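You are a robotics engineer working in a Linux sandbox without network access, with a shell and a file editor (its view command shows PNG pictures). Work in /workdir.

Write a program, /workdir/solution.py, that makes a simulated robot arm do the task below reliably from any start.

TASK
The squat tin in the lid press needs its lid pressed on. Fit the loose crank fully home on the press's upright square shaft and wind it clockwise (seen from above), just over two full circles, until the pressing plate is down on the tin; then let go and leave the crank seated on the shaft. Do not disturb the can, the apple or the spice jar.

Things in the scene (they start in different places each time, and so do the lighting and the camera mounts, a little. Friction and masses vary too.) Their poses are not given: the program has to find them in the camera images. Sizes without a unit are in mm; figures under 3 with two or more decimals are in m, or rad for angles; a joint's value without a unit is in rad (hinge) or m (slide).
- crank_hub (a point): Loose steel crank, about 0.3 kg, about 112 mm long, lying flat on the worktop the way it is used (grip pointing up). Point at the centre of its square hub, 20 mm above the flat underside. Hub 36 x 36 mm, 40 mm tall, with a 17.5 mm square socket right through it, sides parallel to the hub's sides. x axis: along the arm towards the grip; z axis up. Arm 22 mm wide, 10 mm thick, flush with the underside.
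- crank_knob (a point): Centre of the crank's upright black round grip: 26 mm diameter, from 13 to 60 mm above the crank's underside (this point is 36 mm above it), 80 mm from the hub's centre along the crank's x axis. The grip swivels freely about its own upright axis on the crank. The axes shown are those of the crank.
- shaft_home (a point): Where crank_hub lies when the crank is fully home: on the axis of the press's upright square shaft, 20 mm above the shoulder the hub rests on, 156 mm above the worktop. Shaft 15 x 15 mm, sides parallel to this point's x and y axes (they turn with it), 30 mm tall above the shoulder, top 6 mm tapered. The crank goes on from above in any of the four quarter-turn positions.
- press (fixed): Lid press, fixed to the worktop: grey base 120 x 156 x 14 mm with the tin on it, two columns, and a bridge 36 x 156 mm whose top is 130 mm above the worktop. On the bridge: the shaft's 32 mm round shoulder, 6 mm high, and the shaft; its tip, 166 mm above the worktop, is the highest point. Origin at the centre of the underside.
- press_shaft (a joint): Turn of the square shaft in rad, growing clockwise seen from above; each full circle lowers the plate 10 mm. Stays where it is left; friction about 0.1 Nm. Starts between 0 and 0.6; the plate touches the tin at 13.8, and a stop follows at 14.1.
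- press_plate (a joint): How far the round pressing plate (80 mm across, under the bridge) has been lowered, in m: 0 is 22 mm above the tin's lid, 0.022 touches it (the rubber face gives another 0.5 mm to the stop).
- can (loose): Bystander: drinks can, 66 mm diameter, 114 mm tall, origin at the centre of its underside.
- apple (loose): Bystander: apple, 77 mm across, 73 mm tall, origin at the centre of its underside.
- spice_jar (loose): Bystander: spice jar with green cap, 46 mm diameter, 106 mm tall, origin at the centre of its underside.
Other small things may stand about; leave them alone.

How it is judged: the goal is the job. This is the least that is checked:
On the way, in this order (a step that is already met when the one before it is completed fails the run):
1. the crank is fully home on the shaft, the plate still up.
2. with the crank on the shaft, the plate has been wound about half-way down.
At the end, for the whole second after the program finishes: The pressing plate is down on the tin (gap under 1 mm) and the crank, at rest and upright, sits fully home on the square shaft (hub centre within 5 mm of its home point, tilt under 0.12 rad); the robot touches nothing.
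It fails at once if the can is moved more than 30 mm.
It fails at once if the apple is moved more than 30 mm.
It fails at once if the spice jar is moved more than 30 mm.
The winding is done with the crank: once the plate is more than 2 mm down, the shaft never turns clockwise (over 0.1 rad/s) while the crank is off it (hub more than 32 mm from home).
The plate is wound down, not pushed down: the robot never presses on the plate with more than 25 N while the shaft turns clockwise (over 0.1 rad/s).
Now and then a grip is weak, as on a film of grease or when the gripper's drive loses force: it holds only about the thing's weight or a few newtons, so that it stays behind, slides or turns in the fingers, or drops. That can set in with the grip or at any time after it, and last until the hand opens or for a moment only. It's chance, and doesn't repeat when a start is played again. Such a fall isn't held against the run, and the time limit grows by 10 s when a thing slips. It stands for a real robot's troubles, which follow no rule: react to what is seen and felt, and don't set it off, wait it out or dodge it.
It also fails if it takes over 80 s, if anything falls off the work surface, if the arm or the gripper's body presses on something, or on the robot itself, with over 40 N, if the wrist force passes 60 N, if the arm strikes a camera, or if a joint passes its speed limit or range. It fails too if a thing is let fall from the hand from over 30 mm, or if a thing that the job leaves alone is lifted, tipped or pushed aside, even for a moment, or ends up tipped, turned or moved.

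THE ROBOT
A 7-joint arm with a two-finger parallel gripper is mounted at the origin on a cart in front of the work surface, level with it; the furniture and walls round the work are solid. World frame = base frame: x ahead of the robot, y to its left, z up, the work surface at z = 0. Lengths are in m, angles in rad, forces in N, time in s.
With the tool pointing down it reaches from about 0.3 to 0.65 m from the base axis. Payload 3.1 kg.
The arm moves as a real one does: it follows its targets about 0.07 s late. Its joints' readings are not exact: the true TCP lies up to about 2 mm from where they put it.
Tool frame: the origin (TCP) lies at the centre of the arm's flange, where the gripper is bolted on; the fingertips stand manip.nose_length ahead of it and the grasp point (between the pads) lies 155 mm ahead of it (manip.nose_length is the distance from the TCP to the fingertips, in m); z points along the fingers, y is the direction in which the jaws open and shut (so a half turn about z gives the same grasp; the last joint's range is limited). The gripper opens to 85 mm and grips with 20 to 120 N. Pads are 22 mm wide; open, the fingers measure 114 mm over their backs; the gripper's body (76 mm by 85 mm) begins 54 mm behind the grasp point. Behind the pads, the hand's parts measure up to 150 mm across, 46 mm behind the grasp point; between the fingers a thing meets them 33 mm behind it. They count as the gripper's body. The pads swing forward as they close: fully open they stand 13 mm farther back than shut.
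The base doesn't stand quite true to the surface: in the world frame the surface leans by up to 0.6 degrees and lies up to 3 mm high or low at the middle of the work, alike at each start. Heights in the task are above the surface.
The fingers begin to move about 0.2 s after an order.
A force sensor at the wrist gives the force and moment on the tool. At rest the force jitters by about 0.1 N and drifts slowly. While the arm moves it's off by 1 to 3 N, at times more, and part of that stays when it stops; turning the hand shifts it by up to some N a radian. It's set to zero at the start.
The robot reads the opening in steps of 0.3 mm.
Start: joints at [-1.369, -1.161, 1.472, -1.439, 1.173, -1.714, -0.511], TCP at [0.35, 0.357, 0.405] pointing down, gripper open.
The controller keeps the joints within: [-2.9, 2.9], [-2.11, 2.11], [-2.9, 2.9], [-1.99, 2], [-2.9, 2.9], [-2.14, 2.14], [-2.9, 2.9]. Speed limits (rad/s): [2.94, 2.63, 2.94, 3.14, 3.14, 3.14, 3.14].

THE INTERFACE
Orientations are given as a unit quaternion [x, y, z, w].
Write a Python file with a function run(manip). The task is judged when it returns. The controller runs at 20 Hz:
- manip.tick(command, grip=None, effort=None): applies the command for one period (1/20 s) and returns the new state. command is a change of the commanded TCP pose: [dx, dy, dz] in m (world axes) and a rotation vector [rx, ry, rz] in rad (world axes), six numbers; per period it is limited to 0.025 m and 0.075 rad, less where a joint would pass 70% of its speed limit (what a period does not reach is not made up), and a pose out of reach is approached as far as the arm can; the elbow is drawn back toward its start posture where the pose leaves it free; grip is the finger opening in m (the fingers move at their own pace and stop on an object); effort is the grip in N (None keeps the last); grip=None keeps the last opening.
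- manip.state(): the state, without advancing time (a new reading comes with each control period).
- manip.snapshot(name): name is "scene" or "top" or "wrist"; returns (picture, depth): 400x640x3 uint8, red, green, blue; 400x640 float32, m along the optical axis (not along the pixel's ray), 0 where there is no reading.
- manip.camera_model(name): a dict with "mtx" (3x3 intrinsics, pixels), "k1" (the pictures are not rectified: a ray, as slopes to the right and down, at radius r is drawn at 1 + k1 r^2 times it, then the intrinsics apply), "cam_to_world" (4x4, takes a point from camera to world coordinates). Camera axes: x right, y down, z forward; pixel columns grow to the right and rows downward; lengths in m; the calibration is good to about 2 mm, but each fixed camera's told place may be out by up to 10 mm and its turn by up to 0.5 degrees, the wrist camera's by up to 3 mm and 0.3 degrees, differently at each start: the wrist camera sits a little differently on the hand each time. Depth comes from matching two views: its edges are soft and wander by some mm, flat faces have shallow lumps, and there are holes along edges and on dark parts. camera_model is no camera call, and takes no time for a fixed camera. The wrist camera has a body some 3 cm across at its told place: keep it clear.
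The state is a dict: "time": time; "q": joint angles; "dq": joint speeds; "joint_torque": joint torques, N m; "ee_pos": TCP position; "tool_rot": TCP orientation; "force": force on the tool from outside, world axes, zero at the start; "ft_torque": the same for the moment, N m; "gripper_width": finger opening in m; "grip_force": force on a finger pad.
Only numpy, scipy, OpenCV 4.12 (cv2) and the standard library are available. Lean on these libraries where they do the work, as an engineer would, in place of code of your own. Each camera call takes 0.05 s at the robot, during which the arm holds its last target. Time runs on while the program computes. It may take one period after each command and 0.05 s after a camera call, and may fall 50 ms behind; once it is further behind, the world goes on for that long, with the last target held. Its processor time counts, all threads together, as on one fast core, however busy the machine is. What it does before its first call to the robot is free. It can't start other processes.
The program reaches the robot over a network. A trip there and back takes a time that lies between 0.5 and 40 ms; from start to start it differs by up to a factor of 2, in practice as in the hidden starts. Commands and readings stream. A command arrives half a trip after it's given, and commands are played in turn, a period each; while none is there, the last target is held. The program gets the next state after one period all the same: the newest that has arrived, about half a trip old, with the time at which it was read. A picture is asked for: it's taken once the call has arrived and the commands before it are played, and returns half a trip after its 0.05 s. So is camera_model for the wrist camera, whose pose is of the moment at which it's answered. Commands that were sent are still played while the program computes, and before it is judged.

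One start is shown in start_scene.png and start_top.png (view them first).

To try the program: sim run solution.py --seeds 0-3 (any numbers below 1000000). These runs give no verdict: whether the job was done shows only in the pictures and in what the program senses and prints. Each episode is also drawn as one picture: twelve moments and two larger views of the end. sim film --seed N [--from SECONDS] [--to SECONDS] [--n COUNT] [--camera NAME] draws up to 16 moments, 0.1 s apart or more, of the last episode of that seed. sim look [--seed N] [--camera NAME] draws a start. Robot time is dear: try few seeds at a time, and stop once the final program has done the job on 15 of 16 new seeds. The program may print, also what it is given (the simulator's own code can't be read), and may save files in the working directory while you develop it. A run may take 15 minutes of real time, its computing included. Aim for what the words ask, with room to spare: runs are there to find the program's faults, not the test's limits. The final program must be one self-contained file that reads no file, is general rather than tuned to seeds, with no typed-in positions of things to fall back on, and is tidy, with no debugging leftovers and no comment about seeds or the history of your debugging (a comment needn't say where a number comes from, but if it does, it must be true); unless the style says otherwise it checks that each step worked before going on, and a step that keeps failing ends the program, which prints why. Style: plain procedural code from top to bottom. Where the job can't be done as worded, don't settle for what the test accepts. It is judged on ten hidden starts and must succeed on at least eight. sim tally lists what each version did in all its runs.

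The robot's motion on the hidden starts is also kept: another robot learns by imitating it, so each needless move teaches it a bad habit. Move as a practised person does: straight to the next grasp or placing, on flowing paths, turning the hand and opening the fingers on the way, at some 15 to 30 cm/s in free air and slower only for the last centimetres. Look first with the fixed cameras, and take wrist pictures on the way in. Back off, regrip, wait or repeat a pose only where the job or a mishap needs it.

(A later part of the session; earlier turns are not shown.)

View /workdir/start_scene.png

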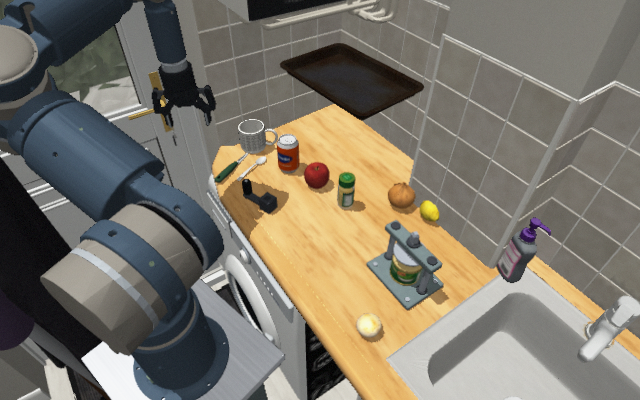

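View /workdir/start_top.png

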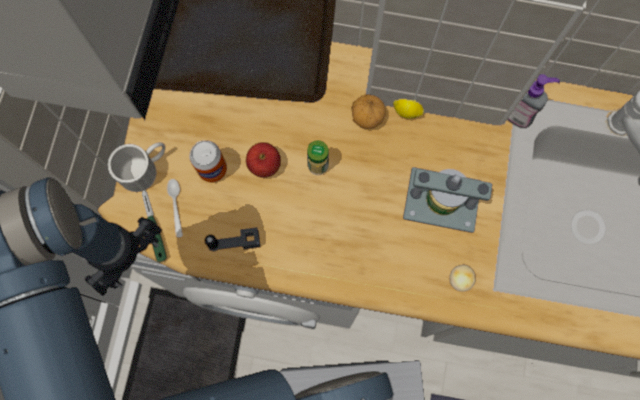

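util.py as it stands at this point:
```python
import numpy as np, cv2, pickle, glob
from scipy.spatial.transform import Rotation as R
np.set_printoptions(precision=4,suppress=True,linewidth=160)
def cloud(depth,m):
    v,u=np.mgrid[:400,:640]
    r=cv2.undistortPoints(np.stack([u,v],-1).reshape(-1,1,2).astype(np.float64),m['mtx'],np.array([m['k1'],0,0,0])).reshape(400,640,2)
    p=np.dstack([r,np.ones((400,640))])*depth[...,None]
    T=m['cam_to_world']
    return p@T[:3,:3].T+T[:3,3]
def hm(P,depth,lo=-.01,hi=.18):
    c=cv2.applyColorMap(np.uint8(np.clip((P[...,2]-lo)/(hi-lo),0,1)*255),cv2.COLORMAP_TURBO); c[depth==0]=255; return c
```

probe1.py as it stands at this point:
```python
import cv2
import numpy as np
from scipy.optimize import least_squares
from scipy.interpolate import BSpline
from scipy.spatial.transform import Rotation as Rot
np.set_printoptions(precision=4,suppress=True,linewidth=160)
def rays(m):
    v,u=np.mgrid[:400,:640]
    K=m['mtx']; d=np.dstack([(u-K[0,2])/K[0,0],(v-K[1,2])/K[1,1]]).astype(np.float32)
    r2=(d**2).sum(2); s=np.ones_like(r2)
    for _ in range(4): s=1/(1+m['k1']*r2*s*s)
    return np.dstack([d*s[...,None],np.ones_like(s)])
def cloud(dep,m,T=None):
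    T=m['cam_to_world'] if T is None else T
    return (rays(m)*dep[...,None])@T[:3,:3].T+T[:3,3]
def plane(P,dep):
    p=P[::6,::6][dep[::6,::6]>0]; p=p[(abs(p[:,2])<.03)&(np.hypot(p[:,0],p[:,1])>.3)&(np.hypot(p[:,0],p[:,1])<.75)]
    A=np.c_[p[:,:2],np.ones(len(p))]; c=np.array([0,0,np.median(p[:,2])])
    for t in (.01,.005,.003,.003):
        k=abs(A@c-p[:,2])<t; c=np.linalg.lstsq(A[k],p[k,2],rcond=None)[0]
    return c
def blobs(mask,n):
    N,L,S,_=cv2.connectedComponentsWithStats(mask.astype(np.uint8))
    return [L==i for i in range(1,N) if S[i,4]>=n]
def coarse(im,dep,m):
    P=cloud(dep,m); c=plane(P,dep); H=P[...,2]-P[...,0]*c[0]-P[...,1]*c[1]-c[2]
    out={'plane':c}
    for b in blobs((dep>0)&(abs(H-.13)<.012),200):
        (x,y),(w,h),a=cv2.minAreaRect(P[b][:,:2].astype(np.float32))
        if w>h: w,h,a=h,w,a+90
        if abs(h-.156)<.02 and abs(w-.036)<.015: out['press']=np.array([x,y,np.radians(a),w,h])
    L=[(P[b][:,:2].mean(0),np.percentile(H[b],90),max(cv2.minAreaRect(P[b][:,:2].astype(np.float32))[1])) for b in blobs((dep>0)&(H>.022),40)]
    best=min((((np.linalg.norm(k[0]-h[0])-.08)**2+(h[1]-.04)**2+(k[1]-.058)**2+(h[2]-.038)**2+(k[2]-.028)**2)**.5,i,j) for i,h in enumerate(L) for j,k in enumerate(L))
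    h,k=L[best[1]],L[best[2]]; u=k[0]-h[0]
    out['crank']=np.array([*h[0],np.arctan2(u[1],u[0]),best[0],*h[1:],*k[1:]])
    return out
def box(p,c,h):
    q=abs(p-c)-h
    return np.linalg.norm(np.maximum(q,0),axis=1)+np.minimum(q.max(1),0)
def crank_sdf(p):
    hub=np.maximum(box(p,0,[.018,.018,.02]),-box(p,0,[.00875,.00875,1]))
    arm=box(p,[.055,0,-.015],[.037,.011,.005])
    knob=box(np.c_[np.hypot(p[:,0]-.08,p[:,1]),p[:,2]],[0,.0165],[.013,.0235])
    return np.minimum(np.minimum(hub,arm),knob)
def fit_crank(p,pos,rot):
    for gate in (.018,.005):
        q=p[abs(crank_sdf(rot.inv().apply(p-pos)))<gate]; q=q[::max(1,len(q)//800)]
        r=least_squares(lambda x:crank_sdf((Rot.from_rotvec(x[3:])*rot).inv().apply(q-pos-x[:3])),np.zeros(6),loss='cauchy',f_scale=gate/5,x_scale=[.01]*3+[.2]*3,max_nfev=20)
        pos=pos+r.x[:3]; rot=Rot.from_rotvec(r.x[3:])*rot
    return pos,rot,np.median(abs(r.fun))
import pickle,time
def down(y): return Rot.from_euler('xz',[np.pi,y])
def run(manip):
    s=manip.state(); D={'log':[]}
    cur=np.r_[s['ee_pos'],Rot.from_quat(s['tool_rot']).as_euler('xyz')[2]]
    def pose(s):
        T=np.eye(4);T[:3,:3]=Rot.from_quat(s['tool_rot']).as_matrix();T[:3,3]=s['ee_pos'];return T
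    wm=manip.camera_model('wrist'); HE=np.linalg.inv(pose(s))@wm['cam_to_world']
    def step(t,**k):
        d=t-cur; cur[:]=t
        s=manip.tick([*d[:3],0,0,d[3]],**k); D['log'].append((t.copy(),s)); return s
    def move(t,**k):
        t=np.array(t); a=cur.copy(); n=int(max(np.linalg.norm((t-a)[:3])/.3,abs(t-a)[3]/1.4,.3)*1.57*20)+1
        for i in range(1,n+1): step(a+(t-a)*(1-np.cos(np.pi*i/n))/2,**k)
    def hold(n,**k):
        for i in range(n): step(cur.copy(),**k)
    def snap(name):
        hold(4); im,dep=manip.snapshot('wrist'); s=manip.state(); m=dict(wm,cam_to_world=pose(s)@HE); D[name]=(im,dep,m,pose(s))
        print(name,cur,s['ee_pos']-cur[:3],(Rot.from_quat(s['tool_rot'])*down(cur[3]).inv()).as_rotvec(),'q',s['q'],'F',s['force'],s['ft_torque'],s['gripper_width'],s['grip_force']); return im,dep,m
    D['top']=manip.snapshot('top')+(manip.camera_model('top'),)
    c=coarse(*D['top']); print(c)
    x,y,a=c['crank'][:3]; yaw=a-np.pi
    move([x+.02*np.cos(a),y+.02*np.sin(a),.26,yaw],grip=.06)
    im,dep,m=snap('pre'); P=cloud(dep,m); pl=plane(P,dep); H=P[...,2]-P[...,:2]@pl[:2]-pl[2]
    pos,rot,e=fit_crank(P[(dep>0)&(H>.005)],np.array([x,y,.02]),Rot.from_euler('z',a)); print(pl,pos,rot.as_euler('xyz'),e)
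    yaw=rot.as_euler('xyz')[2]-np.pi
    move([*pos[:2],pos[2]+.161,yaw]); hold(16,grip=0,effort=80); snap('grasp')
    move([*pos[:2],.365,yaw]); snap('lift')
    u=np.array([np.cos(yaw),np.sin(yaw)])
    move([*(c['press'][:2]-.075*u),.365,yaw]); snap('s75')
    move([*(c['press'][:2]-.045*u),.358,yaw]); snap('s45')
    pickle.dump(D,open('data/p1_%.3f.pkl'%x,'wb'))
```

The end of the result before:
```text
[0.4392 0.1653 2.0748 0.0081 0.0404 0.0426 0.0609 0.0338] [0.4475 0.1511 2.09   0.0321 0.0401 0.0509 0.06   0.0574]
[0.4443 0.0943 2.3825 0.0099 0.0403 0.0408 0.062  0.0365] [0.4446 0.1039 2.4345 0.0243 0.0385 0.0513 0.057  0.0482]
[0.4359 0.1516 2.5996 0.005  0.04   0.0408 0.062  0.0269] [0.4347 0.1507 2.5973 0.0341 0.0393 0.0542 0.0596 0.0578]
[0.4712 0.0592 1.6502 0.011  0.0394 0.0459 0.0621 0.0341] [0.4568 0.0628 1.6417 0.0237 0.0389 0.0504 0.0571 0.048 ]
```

```bash
cd /workdir; sim run probe1.py --seeds 1,25,52; python3 -c "
from util import *
rows=[]
for f in sorted(glob.glob('data/p1*')):
    d=pickle.load(open(f,'rb'))
    rows.append(np.vstack([d[n][0][...,::-1] for n in ('pre','s75','s45')]))
cv2.imwrite('m2.png',np.hstack(rows))
"
```

View /workdir/m2.png

```text
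seed 1: stopped at 4.63 s: the arm or the gripper's body pressed on something with over 40 N (arm wrist1 on boiler_c1) (4.63 s, 0.06 s of it while the program computed)
  peaks (forces smoothed over 0.04 s; joint_speed as a share of its limit): {'wrist_N': 13.72, 'joint_speed': 0.29}
  printed:
    {'plane': array([-0.0067,  0.0062, -0.0057]), 'press': array([ 0.5002, -0.1441,  0.4075,  0.041 ,  0.1518]), 'crank': array([0.4385, 0.1645, 2.0409, 0.0068, 0.0399, 0.0398, 0.0612, 0.0335])}
    pre [ 0.4294  0.1823  0.26   -1.1006] [0.0002 0.0002 0.0009] [ 0.0011 -0.0013  0.0005] q [-1.7162 -1.4601  1.5295 -1.7751  1.4555 -1.5877  0.7471] F [-0.5147  0.4433 -0.0322] [-0.0153 -0.0098 -0.0146] 0.060096000000000004 0.0
    [-0.0047  0.0098 -0.0009] [0.4449 0.1585 0.0186] [-0.0067 -0.01    2.0778] 0.0003927438983702923
    grasp [ 0.4449  0.1585  0.1796 -1.0638] [ 0.0003 -0.0008  0.0002] [ 0.0019 -0.0002 -0.0031] q [-1.7724 -1.5676  1.68   -1.8157  1.5961 -1.4648  0.6191] F [-1.5694  0.6847 -3.243 ] [-0.0327  0.0606 -0.0051] 0.035056000000000004 79.72673684824258
seed 25: stopped at 6.59 s: the arm or the gripper's body pressed on something with over 40 N (arm wrist1 on boiler_c0) (6.59 s, 0.12 s of it while the program computed)
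  peaks (forces smoothed over 0.04 s; joint_speed as a share of its limit): {'wrist_N': 10.98, 'joint_speed': 0.34}
  printed:
    {'plane': array([-0.0077, -0.004 , -0.0074]), 'press': array([ 0.4843, -0.2733,  2.9744,  0.0414,  0.1547]), 'crank': array([0.4228, 0.1773, 1.3968, 0.0061, 0.0403, 0.0429, 0.0607, 0.0303])}
    pre [ 0.4263  0.197   0.26   -1.7448] [0.0003 0.0003 0.0003] [ 0.0014 -0.0012  0.0001] q [-1.6999 -1.4894  1.5036 -1.7604  1.4799 -1.6205  1.4209] F [-0.26   -0.2969  0.0133] [-0.001  -0.003   0.0028] 0.060096000000000004 0.0
    [-0.0023  0.0064 -0.0016] [0.4328 0.1825 0.0185] [ 0.0051 -0.007   1.3924] 0.00042595098032018877
    grasp [ 0.4328  0.1825  0.1795 -1.7492] [ 0.0003 -0.0003  0.0002] [ 0.0013 -0.001  -0.0016] q [-1.7173 -1.6015  1.648  -1.8227  1.6214 -1.5033  1.3495] F [ 0.1776 -0.065  -3.3282] [-0.0941  0.0096 -0.0023] 0.035056000000000004 79.87333662807941
    lift [ 0.4328  0.1825  0.365  -1.7492] [ 0.     -0.0009  0.0022] [ 0.0006 -0.0039 -0.0016] q [-1.7396 -1.2865  1.3922 -1.6126  1.2771 -1.7264  1.4911] F [-0.3639  0.1833 -3.0201] [-0.1178  0.0212 -0.0021] 0.035056000000000004 79.89526391029358
seed 52: stopped at 1.88 s: the arm or the gripper's body pressed on something with over 40 N (arm wrist1 on boiler_c1) (1.88 s, 0.05 s of it while the program computed)
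  peaks (forces smoothed over 0.04 s; joint_speed as a share of its limit): {'wrist_N': 5.29, 'joint_speed': 0.29}
  printed:
    {'plane': array([-0.0055, -0.0052, -0.0003]), 'press': array([ 0.5162, -0.2099,  2.6631,  0.041 ,  0.1513]), 'crank': array([0.4809, 0.0806, 1.6356, 0.0076, 0.038 , 0.0446, 0.0605, 0.0299])}
seed 1 drawn, picture: /workdir/pics/film_13_1.png
seed 25 drawn, picture: /workdir/pics/film_13_25.png
seed 52 drawn, picture: /workdir/pics/film_13_52.png
3 run
Traceback (most recent call last):
  File "<string>", line 7, in <module>
    cv2.imwrite('m2.png',np.hstack(rows))
                         ~~~~~~~~~^^^^^^
ValueError: need at least one array to concatenate
```

```text
The path /workdir/m2.png does not exist. Please provide a valid path.
```

View /workdir/pics/film_13_25.png

View /workdir/pics/film_13_52.png

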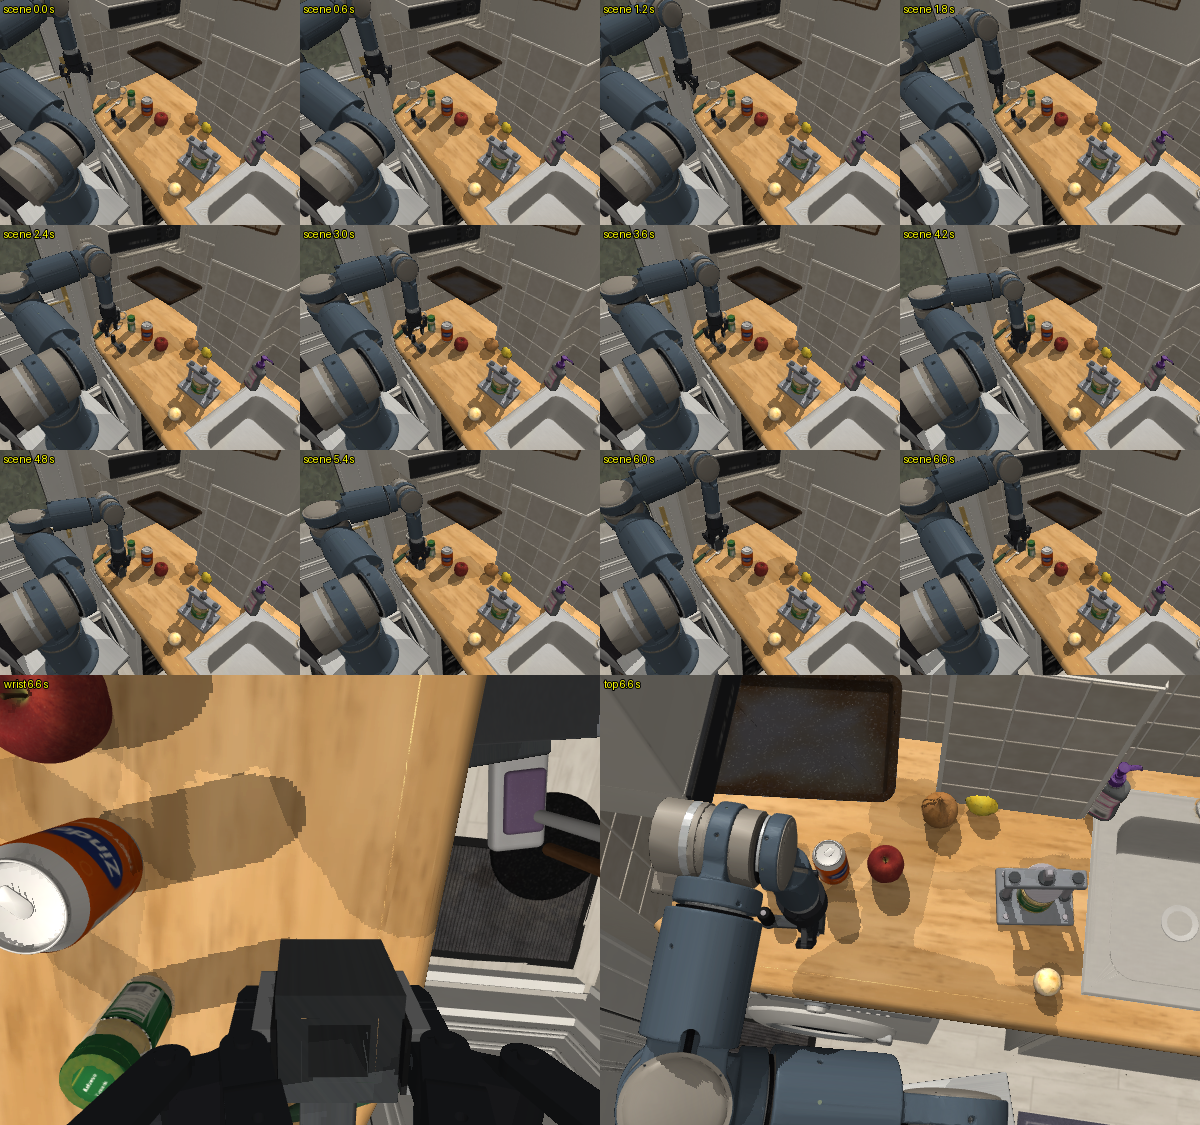

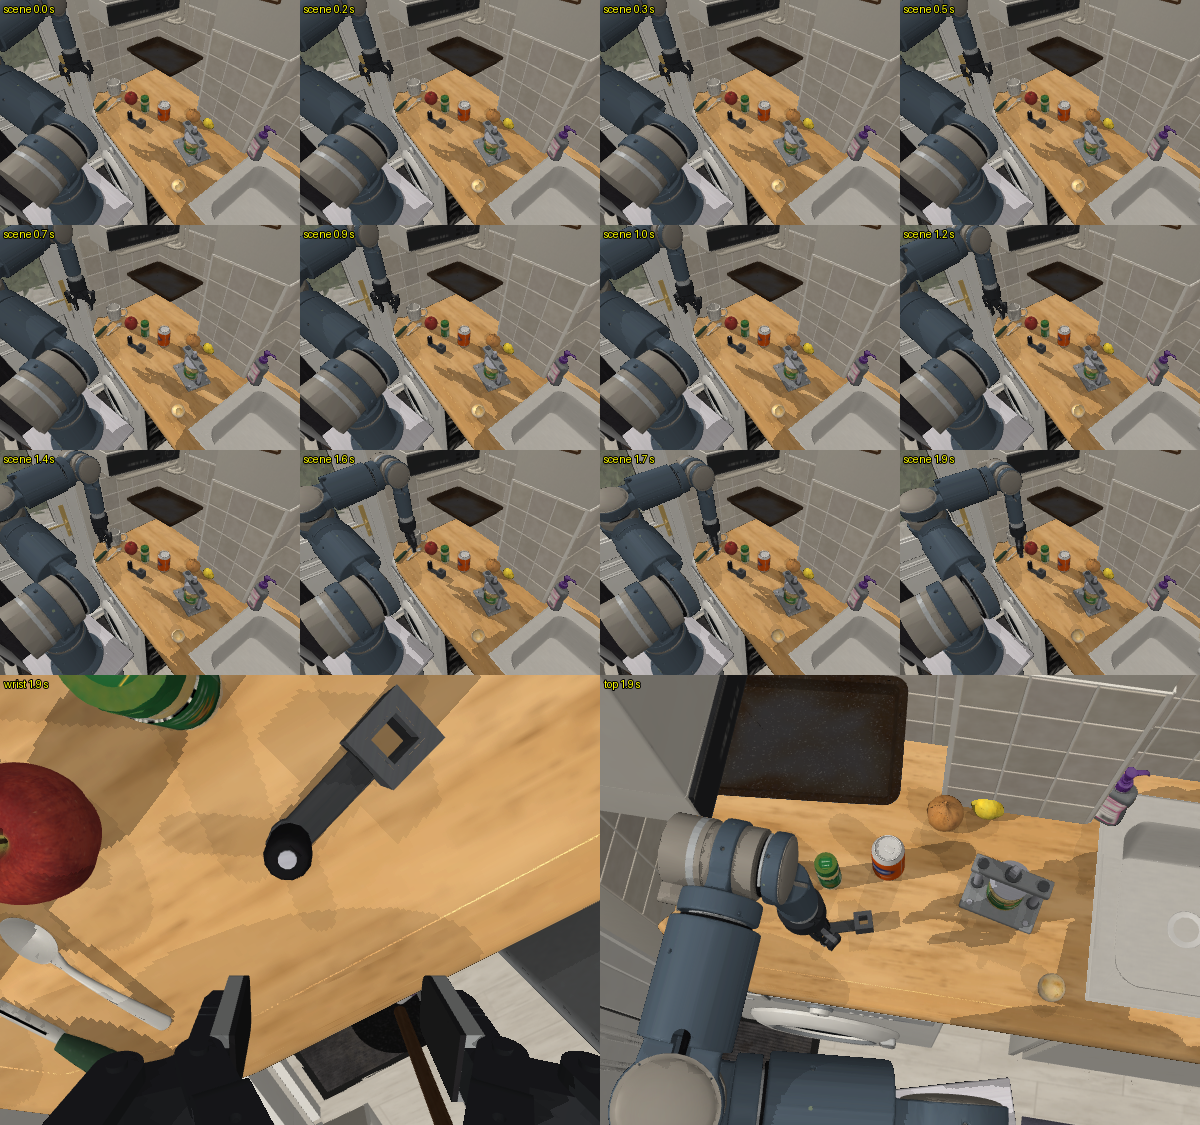

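```bash
cd /workdir; python3 - <<'E'
s=open('probe1.py').read()
s=s.replace("    move([x+.02*np.cos(a),y+.02*np.sin(a),.26,yaw],grip=.06)","    move([.38,.22,.26,yaw],grip=.06); move([x+.02*np.cos(a),y+.02*np.sin(a),.25,yaw])")
s=s.replace("    move([*pos[:2],.365,yaw]); snap('lift')","    move([*pos[:2],.21,yaw]); move([.40,.06,.23,yaw]); move([.40,.04,.365,yaw]); snap('lift')")
s=s.replace("        print(name,cur,","        for n in ('top','scene'): D[name+n]=manip.snapshot(n)+(manip.camera_model(n),)\n        print(name,cur,")
s=s.replace("    u=np.array([np.cos(yaw)","    pickle.dump(D,open('data/p1_%.3f.pkl'%x,'wb'))\n    u=np.array([np.cos(yaw)")
open('probe1.py','w').write(s)
E
sim run probe1.py --seeds 1,25,52; python3 -c "
from util import *
rows=[]
for f in sorted(glob.glob('data/p1*')):
    d=pickle.load(open(f,'rb'))
    rows.append(np.vstack([d[n][0][...,::-1] for n in ('pre','s75','s45')]))
cv2.imwrite('m2.png',np.hstack(rows))
"
```

```text
seed 1: ran (10.78 s, 0.12 s of it while the program computed)
  peaks (forces smoothed over 0.04 s; joint_speed as a share of its limit): {'wrist_N': 26.84, 'joint_speed': 0.65}
  printed:
    {'plane': array([-0.0067,  0.0062, -0.0057]), 'press': array([ 0.5002, -0.1441,  0.4075,  0.041 ,  0.1518]), 'crank': array([0.4385, 0.1645, 2.0409, 0.0068, 0.0399, 0.0398, 0.0612, 0.0335])}
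    pre [ 0.4294  0.1823  0.25   -1.1006] [ 0.0006 -0.0032 -0.0011] [-0.0058 -0.0005 -0.0087] q [-1.7237 -1.4944  1.5344 -1.7867  1.4832 -1.5874  0.7382] F [-0.7462  0.3644  0.0648] [ 0.0196 -0.0049 -0.0083] 0.060096000000000004 0.0
    [-0.0042  0.0098 -0.0009] [0.4453 0.1584 0.0187] [ 0.0011 -0.0105  2.0788] 0.0004212786673670286
    grasp [ 0.4453  0.1584  0.1797 -1.0628] [-0.0005  0.0009 -0.0004] [0.0003 0.0024 0.0025] q [-1.7724 -1.5818  1.6682 -1.812   1.6041 -1.4812  0.6155] F [-10.3184   9.026   20.8028] [1.6254 1.6717 0.1742] 0.035056000000000004 77.41178512573242
    lift [ 0.4     0.04    0.365  -1.0628] [0.0013 0.002  0.0016] [ 0.008  -0.0005 -0.0044] q [-2.047  -1.4363  1.1778 -1.7983  1.3453 -1.9224  0.2981] F [-0.7099  0.3247 -3.342 ] [-0.0802 -0.028  -0.0125] 0.035056000000000004 79.91507917642593
    s75 [ 0.4637 -0.0786  0.365  -1.0628] [ 0.0016  0.0001 -0.0002] [-0.004   0.0012 -0.008 ] q [-2.3357 -1.3404  1.3467 -1.595   1.3259 -1.781   0.229 ] F [-0.6242 -0.4773 -3.215 ] [-0.1186 -0.0349 -0.0038] 0.034743 84.93875026702881
    s45 [ 0.4783 -0.1048  0.358  -1.0628] [0.0016 0.0004 0.0006] [-0.0007 -0.001  -0.0073] q [-2.3917 -1.3127  1.4128 -1.5452  1.3137 -1.7289  0.2336] F [-0.4708  0.3593 -3.0383] [-0.0721 -0.0465 -0.0065] 0.034743 84.96612310409546
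seed 25: ran (12.25 s, 0.13 s of it while the program computed)
  peaks (forces smoothed over 0.04 s; joint_speed as a share of its limit): {'wrist_N': 33.19, 'joint_speed': 0.63}
  printed:
    {'plane': array([-0.0077, -0.004 , -0.0074]), 'press': array([ 0.4843, -0.2733,  2.9744,  0.0414,  0.1547]), 'crank': array([0.4228, 0.1773, 1.3968, 0.0061, 0.0403, 0.0429, 0.0607, 0.0303])}
    pre [ 0.4263  0.197   0.25   -1.7448] [ 0.0012 -0.0027 -0.0016] [-0.005  -0.0007 -0.0074] q [-1.7113 -1.534   1.4975 -1.7691  1.5157 -1.633   1.41  ] F [-0.0334  0.3011 -0.1831] [-0.0028 -0.0031 -0.0009] 0.060096000000000004 0.0
    [-0.0019  0.0062 -0.0016] [0.4328 0.1823 0.0187] [ 0.0002 -0.006   1.3864] 0.0003715091561942185
    grasp [ 0.4328  0.1823  0.1797 -1.7552] [-0.0003  0.0003 -0.0005] [-0.0015  0.0022  0.0018] q [-1.7213 -1.6275  1.6253 -1.8197  1.637  -1.5335  1.3511] F [-10.4622   9.5959  30.2267] [ 1.7044  2.3839 -0.1203] 0.035056000000000004 77.02944159507751
    lift [ 0.4     0.04    0.365  -1.7552] [-0.0005 -0.      0.0019] [ 0.0087  0.     -0.0006] q [-2.0779 -1.4697  1.1393 -1.7958  1.3689 -1.9702  0.9624] F [-0.0352  0.4038 -3.2404] [-0.1095  0.0243  0.0024] 0.035056000000000004 80.02776056528091
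    s75 [ 0.4981 -0.1996  0.365  -1.7552] [-0.0003 -0.0015  0.0001] [-0.0016  0.0011 -0.0022] q [-2.6443 -1.3018  1.4564 -1.3517  1.3278 -1.7362  0.867 ] F [ 0.0464  0.3373 -3.2968] [-0.1062  0.0088 -0.0046] 0.035056000000000004 79.99794960021973
    s45 [ 0.4926 -0.2291  0.358  -1.7552] [-0.0006 -0.0013  0.0005] [-0.0003 -0.0002 -0.0031] q [-2.6965 -1.2873  1.5009 -1.3435  1.3082 -1.6991  0.8328] F [-0.1885  0.1402 -3.2985] [-0.1063  0.0057  0.0012] 0.035056000000000004 79.99972343444824
seed 52: ran (11.9 s, 0.14 s of it while the program computed)
  peaks (forces smoothed over 0.04 s; joint_speed as a share of its limit): {'wrist_N': 51.8, 'joint_speed': 0.61}
  printed:
    {'plane': array([-0.0055, -0.0052, -0.0003]), 'press': array([ 0.5162, -0.2099,  2.6631,  0.041 ,  0.1513]), 'crank': array([0.4809, 0.0806, 1.6356, 0.0076, 0.038 , 0.0446, 0.0605, 0.0299])}
    pre [ 0.4796  0.1006  0.25   -1.506 ] [ 0.0002 -0.0033 -0.0004] [-0.0011 -0.0004 -0.0093] q [-1.9489 -1.4756  1.5583 -1.7024  1.474  -1.5698  1.005 ] F [0.3432 0.0676 0.0986] [-0.0001 -0.0076 -0.006 ] 0.060096000000000004 0.0
    [-0.0029  0.0117 -0.0034] [0.477  0.0949 0.0164] [ 0.0043 -0.0103  1.581 ] 0.0003750935345879576
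    grasp [ 0.477   0.0949  0.1774 -1.5606] [ 0.0004  0.0002 -0.0001] [ 0.0016 -0.0018  0.0018] q [-1.9359 -1.5672  1.687  -1.7636  1.5919 -1.4554  0.9997] F [-0.0242  0.1263 -3.5504] [-0.0793  0.0065  0.0071] 0.035056000000000004 79.6455629914999
    lift [ 0.4     0.04    0.365  -1.5606] [0.0027 0.0014 0.0017] [ 0.0067 -0.001  -0.0025] q [-2.0311 -1.4122  1.2034 -1.7996  1.3277 -1.8894  0.8066] F [ 0.1242  0.2831 -3.345 ] [-0.0795  0.0019 -0.0009] 0.035056000000000004 79.80429232120514
    s75 [ 0.5155 -0.1349  0.365  -1.5606] [ 0.0025 -0.0033  0.0001] [-0.0026  0.0008 -0.0118] q [-2.5153 -1.2941  1.4659 -1.3571  1.317  -1.7266  0.8067] F [ 0.0041 -0.3524 -3.3341] [-0.1334  0.0045 -0.005 ] 0.034743 85.54259908385575
    s45 [ 0.5158 -0.1649  0.358  -1.5606] [ 0.0026 -0.0015  0.0007] [ 0.0001 -0.0013 -0.0093] q [-2.5685 -1.2803  1.5106 -1.3401  1.3009 -1.6919  0.7775] F [ 0.1251  0.1391 -3.407 ] [-0.0761 -0.0064  0.0039] 0.034743 85.59405055828393
seed 1 drawn, picture: /workdir/pics/film_16_1.png
seed 25 drawn, picture: /workdir/pics/film_16_25.png
seed 52 drawn, picture: /workdir/pics/film_16_52.png
3 run
```

View /workdir/m2.png

```bash
cd /workdir; ls data/p1*; python3 -c "
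from util import *
d=pickle.load(open(sorted(glob.glob('data/p1*'))[2],'rb'))
for t,s in d['log'][60:]:
    print('%.2f'%s['time'],t.round(3),((s['ee_pos']-t[:3])*1000).round(1),((R.from_quat(s['tool_rot'])*R.from_euler('xz',[np.pi,t[3]]).inv()).as_rotvec()*1000).round(),s['force'].round(1),round(s['gripper_width']*1000,1),round(s['grip_force']))
"
```

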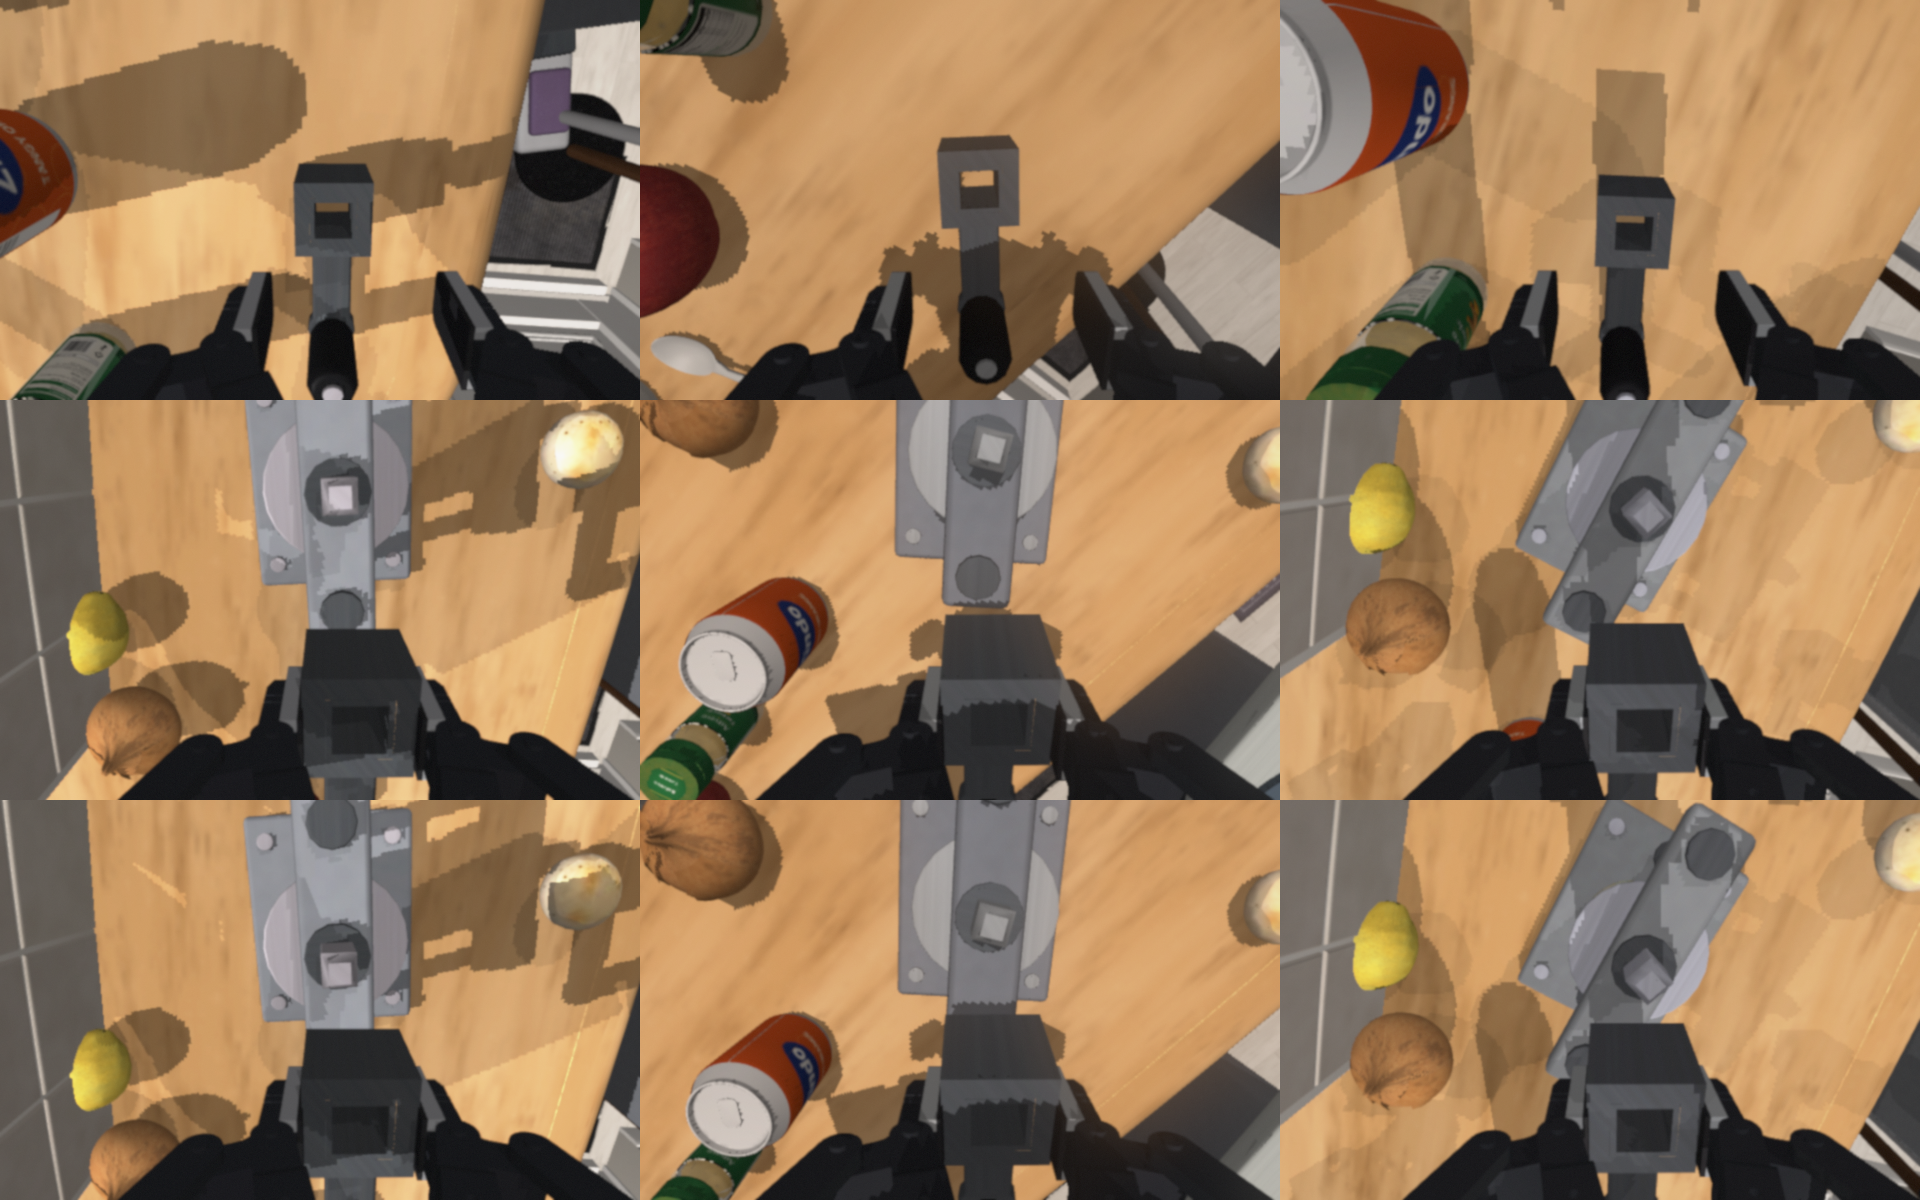

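```text
data/p1_0.423.pkl
data/p1_0.438.pkl
data/p1_0.481.pkl
3.20 [ 0.434  0.155  0.255 -1.506] [-20.1  21.5  -0.6] [-9. -0. -6.] [-0.7  1.1  1. ] 60.1 0
3.25 [ 0.443  0.144  0.254 -1.506] [-20.   21.5  -1. ] [-9.  0. -6.] [-0.6  0.6  0.5] 60.1 0
3.30 [ 0.452  0.134  0.253 -1.506] [-19.3  20.8  -1.3] [-9.  0. -7.] [ 1.3 -0.7  0.1] 60.1 0
3.35 [ 0.46   0.124  0.252 -1.506] [-17.9  19.3  -1.6] [-7.  0. -8.] [ 0.7 -0.3  0.1] 60.1 0
3.40 [ 0.467  0.116  0.251 -1.506] [-15.9  16.9  -1.8] [ -6.  -0. -10.] [ 0.5 -0.9  0.2] 60.1 0
3.45 [ 0.472  0.11   0.251 -1.506] [-13.4  13.9  -2.1] [ -4.  -0. -11.] [ 1.  -0.6 -0.1] 60.1 0
3.50 [ 0.476  0.105  0.25  -1.506] [-10.6  10.1  -2.3] [ -4.   0. -12.] [ 0.2 -0.3 -0.5] 60.1 0
3.55 [ 0.479  0.102  0.25  -1.506] [-7.5  5.9 -2.7] [ -4.   1. -13.] [ 1.1 -0.2 -0.4] 60.1 0
3.60 [ 0.48   0.101  0.25  -1.506] [-4.1  1.6 -3. ] [ -4.   1. -13.] [ 0.9 -1.1 -0.2] 60.1 0
3.65 [ 0.48   0.101  0.25  -1.506] [-1.5 -1.8 -3.1] [ -5.   2. -13.] [ 0.2 -1.  -0.5] 60.1 0
3.70 [ 0.48   0.101  0.25  -1.506] [-0.3 -2.9 -2.7] [ -4.   2. -11.] [ 0.4 -0.9 -0.3] 60.1 0
3.75 [ 0.48   0.101  0.25  -1.506] [-0.1 -2.8 -2.1] [ -4.   1. -10.] [ 0.2  0.3 -0.2] 60.1 0
3.80 [ 0.48   0.101  0.25  -1.506] [ 0.  -3.  -1.3] [-3.  1. -9.] [ 0.1  0.3 -0. ] 60.1 0
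4.19 [ 0.48   0.1    0.248 -1.507] [ 0.2 -0.3  2.1] [ 0. -0. -1.] [ 0.1 -0.1 -0.3] 60.1 0
4.24 [ 0.479  0.1    0.243 -1.511] [0.5 0.2 7.2] [-0. -1.  4.] [-0.2  0.1 -0.1] 60.1 0
4.29 [ 0.479  0.099  0.235 -1.517] [ 1.2  0.9 14.4] [-1. -2. 12.] [-0.4 -0.1  0.3] 60.1 0
4.34 [ 0.479  0.099  0.225 -1.525] [ 2.2  1.9 21.9] [-0. -4. 19.] [ 0.  -0.2  1.6] 60.1 0
4.39 [ 0.478  0.098  0.214 -1.533] [ 3.   3.4 26.8] [ 7. -7. 24.] [0.2 0.5 1.5] 60.1 0
4.44 [ 0.478  0.097  0.202 -1.542] [ 2.9  4.  28.4] [12. -8. 23.] [-0.5  0.8 -0.6] 60.1 0
4.49 [ 0.478  0.096  0.192 -1.549] [ 2.3  3.8 26.9] [13. -6. 21.] [-0.7  1.2 -0.5] 60.1 0
4.54 [ 0.477  0.095  0.184 -1.555] [ 1.7  3.3 22.8] [11. -3. 18.] [ 0.4  0.2 -1.4] 60.1 0
4.59 [ 0.477  0.095  0.179 -1.559] [ 1.1  2.7 16.7] [ 9. -0. 14.] [ 0.3 -0.  -0.3] 60.1 0
4.64 [ 0.477  0.095  0.177 -1.561] [0.6 1.9 9.2] [6. 2. 9.] [ 0.   0.2 -0.5] 60.1 0
4.69 [ 0.477  0.095  0.177 -1.561] [0.  1.1 2.7] [3. 4. 5.] [-0.5 -0.4 -1.2] 60.1 0
4.74 [ 0.477  0.095  0.177 -1.561] [-0.3  0.4 -0.3] [0. 5. 3.] [ 0.1 -0.  -0.9] 60.1 0
4.79 [ 0.477  0.095  0.177 -1.561] [-0.3  0.1 -0.8] [-1.  5.  3.] [-0.   0.2 -0.6] 60.1 0
4.84 [ 0.477  0.095  0.177 -1.561] [-0.2  0.1 -0.8] [-2.  4.  3.] [-0.1  0.2 -0.1] 60.1 0
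4.89 [ 0.477  0.095  0.177 -1.561] [-0.1 -0.  -0.8] [-2.  4.  3.] [ 0.1  0.1 -0.3] 58.5 0
4.94 [ 0.477  0.095  0.177 -1.561] [-0.1 -0.1 -0.8] [-2.  3.  2.] [-0.1  0.1 -0.2] 51.6 0
4.99 [ 0.477  0.095  0.177 -1.561] [-0.1 -0.2 -0.7] [-3.  3.  2.] [-0.1 -0.  -0.2] 44.4 0
5.04 [ 0.477  0.095  0.177 -1.561] [-0.  -0.3 -0.7] [-3.  2.  2.] [3.3 0.7 1.4] 36.9 1
5.09 [ 0.477  0.095  0.177 -1.561] [-0.  -0.4 -0.6] [-3.  1.  2.] [ 0.8  3.5 48.7] 35.1 76
5.14 [ 0.477  0.095  0.177 -1.561] [-0.1 -0.3 -0.6] [-4.  1.  2.] [ 1.2  3.4 51.8] 35.1 76
5.19 [ 0.477  0.095  0.177 -1.561] [-0.1 -0.3 -0.6] [-4.  1.  2.] [-2.5  3.5 52. ] 35.1 76
5.24 [ 0.477  0.095  0.177 -1.561] [-0.1 -0.3 -0.6] [-4.  1.  2.] [-4.1  3.1 50.2] 35.1 76
5.29 [ 0.477  0.095  0.177 -1.561] [-0.1 -0.3 -0.5] [-4.  1.  2.] [-7.1 -0.7 27.3] 35.1 77
5.34 [ 0.477  0.095  0.177 -1.561] [-0.1 -0.4 -0.5] [-4.  0.  1.] [-7.6 -0.3  7.6] 35.1 79
5.39 [ 0.477  0.095  0.177 -1.561] [ 0.2 -0.5 -0.4] [-4. -1.  2.] [-1.8  0.9 -0.3] 35.1 79
5.44 [ 0.477  0.095  0.177 -1.561] [ 0.4 -0.5 -0.4] [-5. -2.  2.] [-0.4  0.1 -2.9] 35.1 80
5.49 [ 0.477  0.095  0.177 -1.561] [ 0.5 -0.5 -0.3] [-4. -3.  2.] [ 0.2 -0.2 -2.8] 35.1 80
5.54 [ 0.477  0.095  0.177 -1.561] [ 0.5 -0.4 -0.4] [-3. -3.  1.] [-0.8 -5.   4.4] 35.1 80
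5.59 [ 0.477  0.095  0.177 -1.561] [ 0.6 -0.1 -0.4] [-2. -3.  2.] [-0.2 -3.   1.3] 35.1 80
5.64 [ 0.477  0.095  0.177 -1.561] [ 0.6  0.1 -0.3] [ 0. -3.  2.] [ 0.1 -0.6 -2.5] 35.1 80
5.93 [ 0.477  0.095  0.178 -1.561] [ 0.2  0.  -0.5] [ 1. -1.  1.] [-0.   0.3 -3.4] 35.1 80
5.98 [ 0.477  0.095  0.18  -1.561] [ 0.2 -0.1 -2.8] [ 1. -0.  1.] [ 0.1  0.3 -3.6] 35.1 80
6.03 [ 0.477  0.095  0.184 -1.561] [-0.  -0.4 -6. ] [-1.  1.  0.] [ 0.3  0.  -3.7] 35.1 80
6.08 [ 0.477  0.095  0.189 -1.561] [-0.3 -0.8 -9.6] [-2.  2. -1.] [ 0.1  0.3 -3.7] 35.1 80
6.13 [ 0.477  0.095  0.194 -1.561] [ -0.7  -1.4 -12.4] [-4.  3. -2.] [ 0.8 -0.6 -4.6] 35.1 80
6.18 [ 0.477  0.095  0.199 -1.561] [ -1.4  -1.7 -13.3] [-4.  5. -4.] [ 0.1  0.1 -5. ] 35.1 80
6.23 [ 0.477  0.095  0.203 -1.561] [ -1.8  -1.7 -12. ] [-3.  4. -5.] [-0.2 -0.4 -4. ] 35.1 80
6.28 [ 0.477  0.095  0.207 -1.561] [-1.3 -1.4 -9.2] [-2.  2. -5.] [ 0.1 -0.7 -3.6] 35.1 80
6.33 [ 0.477  0.095  0.209 -1.561] [-0.6 -0.8 -5.7] [-1. -2. -3.] [ 0.9 -0.3 -3.2] 35.1 80
6.38 [ 0.477  0.095  0.21  -1.561] [-0.1 -0.1 -1.9] [ 1. -4. -1.] [ 0.7 -0.2 -2.4] 35.1 80
6.43 [ 0.475  0.094  0.21  -1.561] [2.1 1.2 0.4] [ 3. -5.  0.] [ 0.5  0.1 -2.4] 35.1 80
6.48 [ 0.47   0.092  0.212 -1.561] [7.5 3.8 0.1] [ 4. -4.  0.] [ 0.1  0.3 -2.9] 35.1 80
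6.53 [ 0.461  0.088  0.214 -1.561] [15.2  7.4 -1.9] [ 3. -4.  1.] [ 2.2  1.2 -3.2] 35.1 80
6.58 [ 0.45   0.083  0.217 -1.561] [21.7 10.4 -4.5] [ 2. -1.  7.] [ 2.1  1.6 -3.1] 35.1 80
6.63 [ 0.439  0.077  0.22  -1.561] [25.4 11.8 -6.4] [0. 1. 7.] [ 1.3  1.3 -4. ] 35.1 80
6.68 [ 0.427  0.072  0.223 -1.561] [26.4 11.8 -7.3] [-2.  2.  5.] [ 1.1  0.9 -4. ] 35.1 80
6.73 [ 0.416  0.067  0.226 -1.561] [24.8 10.9 -6.9] [-2.  2.  3.] [ 0.4  0.8 -3.4] 35.1 80
6.78 [ 0.407  0.063  0.228 -1.561] [21.   9.4 -5.7] [-1.  2.  1.] [ 0.1 -0.5 -2.9] 35.1 80
6.83 [ 0.402  0.061  0.23  -1.561] [14.1  8.3 -3.3] [9. 9. 1.] [-0.8 -2.9 -4.4] 35.1 80
6.88 [ 0.4    0.06   0.23  -1.561] [ 5.4 10.4  1.5] [39. 16.  2.] [-5.   1.5 -4.1] 35.1 80
6.93 [ 0.4    0.06   0.231 -1.561] [ 2.1 11.8  5.3] [57.  6. -0.] [-2.2  5.4 -1.8] 35.1 80
6.98 [ 0.4    0.059  0.236 -1.561] [2.5 8.2 3.5] [ 31. -12.  -3.] [ 0.8  1.8 -1.8] 35.1 80
7.03 [ 0.4    0.058  0.243 -1.561] [ 2.9  3.5 -4.1] [ -9. -19.  -7.] [ 2.6 -3.3 -3.1] 35.1 80
7.08 [ 0.4    0.057  0.252 -1.561] [  2.8   3.1 -14.6] [-20. -11.  -6.] [ 0.4 -0.9 -7. ] 35.1 80
7.13 [ 0.4    0.055  0.264 -1.561] [  1.8   4.3 -23.3] [-18.   3.  -5.] [-0.1  0.2 -5.7] 35.1 80
7.18 [ 0.4    0.053  0.277 -1.561] [  1.1   5.6 -29.4] [-12.  14.  -4.] [-0.2  0.  -5.9] 35.1 80
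7.23 [ 0.4    0.051  0.29  -1.561] [  1.2   6.7 -32.2] [-6. 17. -2.] [-0.3 -0.1 -5.4] 35.1 80
7.28 [ 0.4    0.049  0.305 -1.561] [  1.5   7.4 -32.4] [-2. 14. -0.] [ 0.4  0.4 -4.3] 35.1 80
7.33 [ 0.4    0.047  0.318 -1.561] [  1.8   7.6 -31.2] [-0. 10.  2.] [ 1.   0.5 -4.3] 35.1 80
7.38 [ 0.4    0.045  0.331 -1.561] [  2.1   7.4 -29. ] [1. 7. 4.] [-0.1 -0.3 -3.7] 35.1 80
7.43 [ 0.4    0.043  0.343 -1.561] [  2.3   7.  -26. ] [2. 5. 3.] [-0.2 -0.2 -2.7] 35.1 80
7.48 [ 0.4    0.042  0.352 -1.561] [  2.5   6.5 -22.2] [3. 4. 4.] [ 0.2  0.3 -2.8] 35.1 80
7.53 [ 0.4    0.041  0.359 -1.561] [  2.7   5.7 -17.4] [5. 2. 4.] [ 0.1  0.5 -2.3] 35.1 80
7.58 [ 0.4    0.04   0.364 -1.561] [  2.9   4.8 -11.8] [6. 1. 4.] [ 0.  -0.8 -2.4] 35.1 80
7.63 [ 0.4    0.04   0.365 -1.561] [ 3.   3.8 -5.7] [ 7. -0.  4.] [-0.6 -0.3 -2.1] 35.1 80
7.68 [ 0.4    0.04   0.365 -1.561] [ 3.1  2.7 -0.8] [ 8. -2.  3.] [-0.5  0.1 -2. ] 35.1 80
7.73 [ 0.4    0.04   0.365 -1.561] [3.2 2.  1.3] [ 9. -3.  2.] [ 0.5  0.1 -1.9] 35.1 80
7.78 [ 0.4    0.04   0.365 -1.561] [3.  1.7 1.5] [ 8. -2.  0.] [ 0.2  0.4 -3.5] 35.1 80
7.83 [ 0.4    0.04   0.365 -1.561] [2.9 1.6 1.6] [ 8. -2. -1.] [ 0.1  0.6 -3.2] 35.1 80
8.13 [ 0.401  0.039  0.365 -1.561] [2.1 2.1 1.7] [ 6. -1. -3.] [ 0.4  0.  -3.3] 35.1 80
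8.18 [ 0.402  0.036  0.365 -1.561] [0.5 4.3 1.7] [ 6. -1. -4.] [ 0.3  0.9 -3.3] 35.1 80
8.23 [ 0.405  0.032  0.365 -1.561] [-1.9  7.3  1.7] [ 4. -4. -7.] [-0.1  0.9 -3.1] 35.1 80
8.28 [ 0.409  0.026  0.365 -1.561] [-4.6 10.8  1.3] [  1.  -5. -10.] [-0.3  1.  -3.4] 35.1 80
8.33 [ 0.414  0.019  0.365 -1.561] [-6.7 14.3  0.4] [ -2.  -3. -13.] [ 2.6  1.  -3.9] 35.1 80
8.38 [ 0.42   0.01   0.365 -1.561] [-8.4 17.4 -0.7] [ -7.   0. -10.] [-0.9  0.9 -3. ] 35.1 77
8.43 [ 0.427 -0.     0.365 -1.561] [-9.8 20.1 -1.6] [-10.   3. -10.] [-0.4  0.8 -3.1] 34.7 86
8.48 [ 0.434 -0.011  0.365 -1.561] [-11.1  22.3  -2.1] [-12.   6. -10.] [-0.3  1.  -4.2] 34.7 86
8.53 [ 0.441 -0.023  0.365 -1.561] [-12.3  23.9  -2.3] [-12.   7. -10.] [ 0.3  0.5 -4.2] 34.7 86
8.58 [ 0.45  -0.035  0.365 -1.561] [-13.3  25.   -2.2] [-12.   7. -11.] [-0.2  0.2 -3.6] 34.7 86
8.63 [ 0.458 -0.047  0.365 -1.561] [-13.8  25.5  -2.1] [-12.   7. -12.] [-0.1 -0.1 -3.8] 34.7 86
8.68 [ 0.466 -0.06   0.365 -1.561] [-14.1  25.6  -2.1] [-11.   8. -12.] [-0.3  0.3 -2.7] 34.7 86
8.73 [ 0.474 -0.072  0.365 -1.561] [-14.   25.1  -2.1] [-10.   8. -13.] [ 0.2  0.7 -4.4] 34.7 86
8.78 [ 0.482 -0.084  0.365 -1.561] [-13.5  24.2  -2.1] [-10.   8. -12.] [ 0.2  0.1 -3.8] 34.7 86
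8.83 [ 0.489 -0.095  0.365 -1.561] [-12.7  22.7  -2.1] [ -9.   9. -11.] [-0.2 -0.7 -4. ] 34.7 86
8.88 [ 0.496 -0.105  0.365 -1.561] [-11.6  20.7  -2.1] [-9.  9. -8.] [ 0.1 -0.8 -4.1] 34.7 86
8.93 [ 0.501 -0.114  0.365 -1.561] [-10.2  18.3  -2.2] [-8.  9. -8.] [ 0.5 -0.7 -3.7] 34.7 86
8.98 [ 0.506 -0.121  0.365 -1.561] [-8.5 15.5 -2.3] [-8.  9. -8.] [ 1.  -0.3 -4.2] 34.7 86
9.03 [ 0.51  -0.127  0.365 -1.561] [-6.5 12.4 -2.4] [-7.  9. -8.] [ 1.3 -0.1 -3.8] 34.7 86
9.08 [ 0.513 -0.131  0.365 -1.561] [-4.4  9.1 -2.6] [-6.  8. -8.] [ 1.2 -0.5 -3.3] 34.7 86
9.13 [ 0.515 -0.134  0.365 -1.561] [-2.1  5.5 -2.7] [-5.  8. -9.] [ 0.7 -0.6 -2.8] 34.7 86
9.18 [ 0.515 -0.135  0.365 -1.561] [ 0.4  1.8 -2.9] [-4.  7. -9.] [ 0.4 -0.4 -3.4] 34.7 86
9.23 [ 0.515 -0.135  0.365 -1.561] [ 2.  -1.1 -2.7] [-5.  7. -9.] [-0.  -0.7 -3.1] 34.7 86
9.28 [ 0.515 -0.135  0.365 -1.561] [ 2.7 -2.2 -2.4] [-4.  7. -9.] [ 0.4 -0.8 -3.6] 34.7 86
9.33 [ 0.515 -0.135  0.365 -1.561] [ 2.6 -2.4 -1.8] [ -3.   5. -10.] [ 0.1  0.3 -3.6] 34.7 86
9.38 [ 0.515 -0.135  0.365 -1.561] [ 2.6 -2.8 -0.9] [ -3.   3. -11.] [ 0.   0.8 -3.4] 34.7 86
9.68 [ 0.515 -0.136  0.365 -1.561] [ 3.1 -0.3  0.8] [-0. -1. -7.] [-0.1  0.3 -3.5] 34.7 86
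9.73 [ 0.516 -0.138  0.364 -1.561] [3.2 2.2 1.3] [-0. -1. -7.] [-0.4  0.2 -3. ] 34.7 86
9.78 [ 0.516 -0.141  0.364 -1.561] [3.4 5.3 1.8] [-1. -1. -6.] [-0.2 -0.  -3.2] 34.7 86
9.83 [ 0.516 -0.145  0.363 -1.561] [3.5 9.1 2.2] [-2. -1. -6.] [-0.3 -0.1 -2.7] 34.7 86
9.88 [ 0.516 -0.15   0.362 -1.561] [ 3.7 12.6  2.3] [-1. -1. -5.] [ 0.6  1.2 -2.8] 34.7 86
9.93 [ 0.516 -0.155  0.36  -1.561] [ 3.6 14.   2.2] [ 1. -0. -3.] [-0.3  1.4 -2.6] 34.7 86
9.98 [ 0.516 -0.159  0.359 -1.561] [ 3.5 13.4  2.1] [ 2. -0. -3.] [-0.3  1.1 -2.9] 34.7 86
10.03 [ 0.516 -0.162  0.359 -1.561] [ 3.4 11.1  1.9] [ 2. -1. -4.] [-0.9 -0.4 -2.7] 34.7 86
10.08 [ 0.516 -0.164  0.358 -1.561] [3.3 7.8 1.5] [ 2. -1. -5.] [-0.2  0.4 -3.5] 34.7 86
10.13 [ 0.516 -0.165  0.358 -1.561] [3.1 4.  0.9] [ 2. -1. -7.] [ 0.3  0.  -3.6] 34.7 86
10.18 [ 0.516 -0.165  0.358 -1.561] [2.9 0.8 0.4] [ 1. -0. -9.] [-0.  -0.4 -3.5] 34.7 86
10.23 [ 0.516 -0.165  0.358 -1.561] [ 2.7 -0.7  0.2] [ 1. -0. -9.] [-0.3 -0.4 -3.5] 34.7 86
10.28 [ 0.516 -0.165  0.358 -1.561] [ 2.7 -1.   0.3] [ 1. -1. -9.] [-0.1  0.5 -3.5] 34.7 86
10.33 [ 0.516 -0.165  0.358 -1.561] [ 2.6 -1.2  0.4] [ 1. -1. -9.] [ 0.   0.1 -3. ] 34.7 86
```

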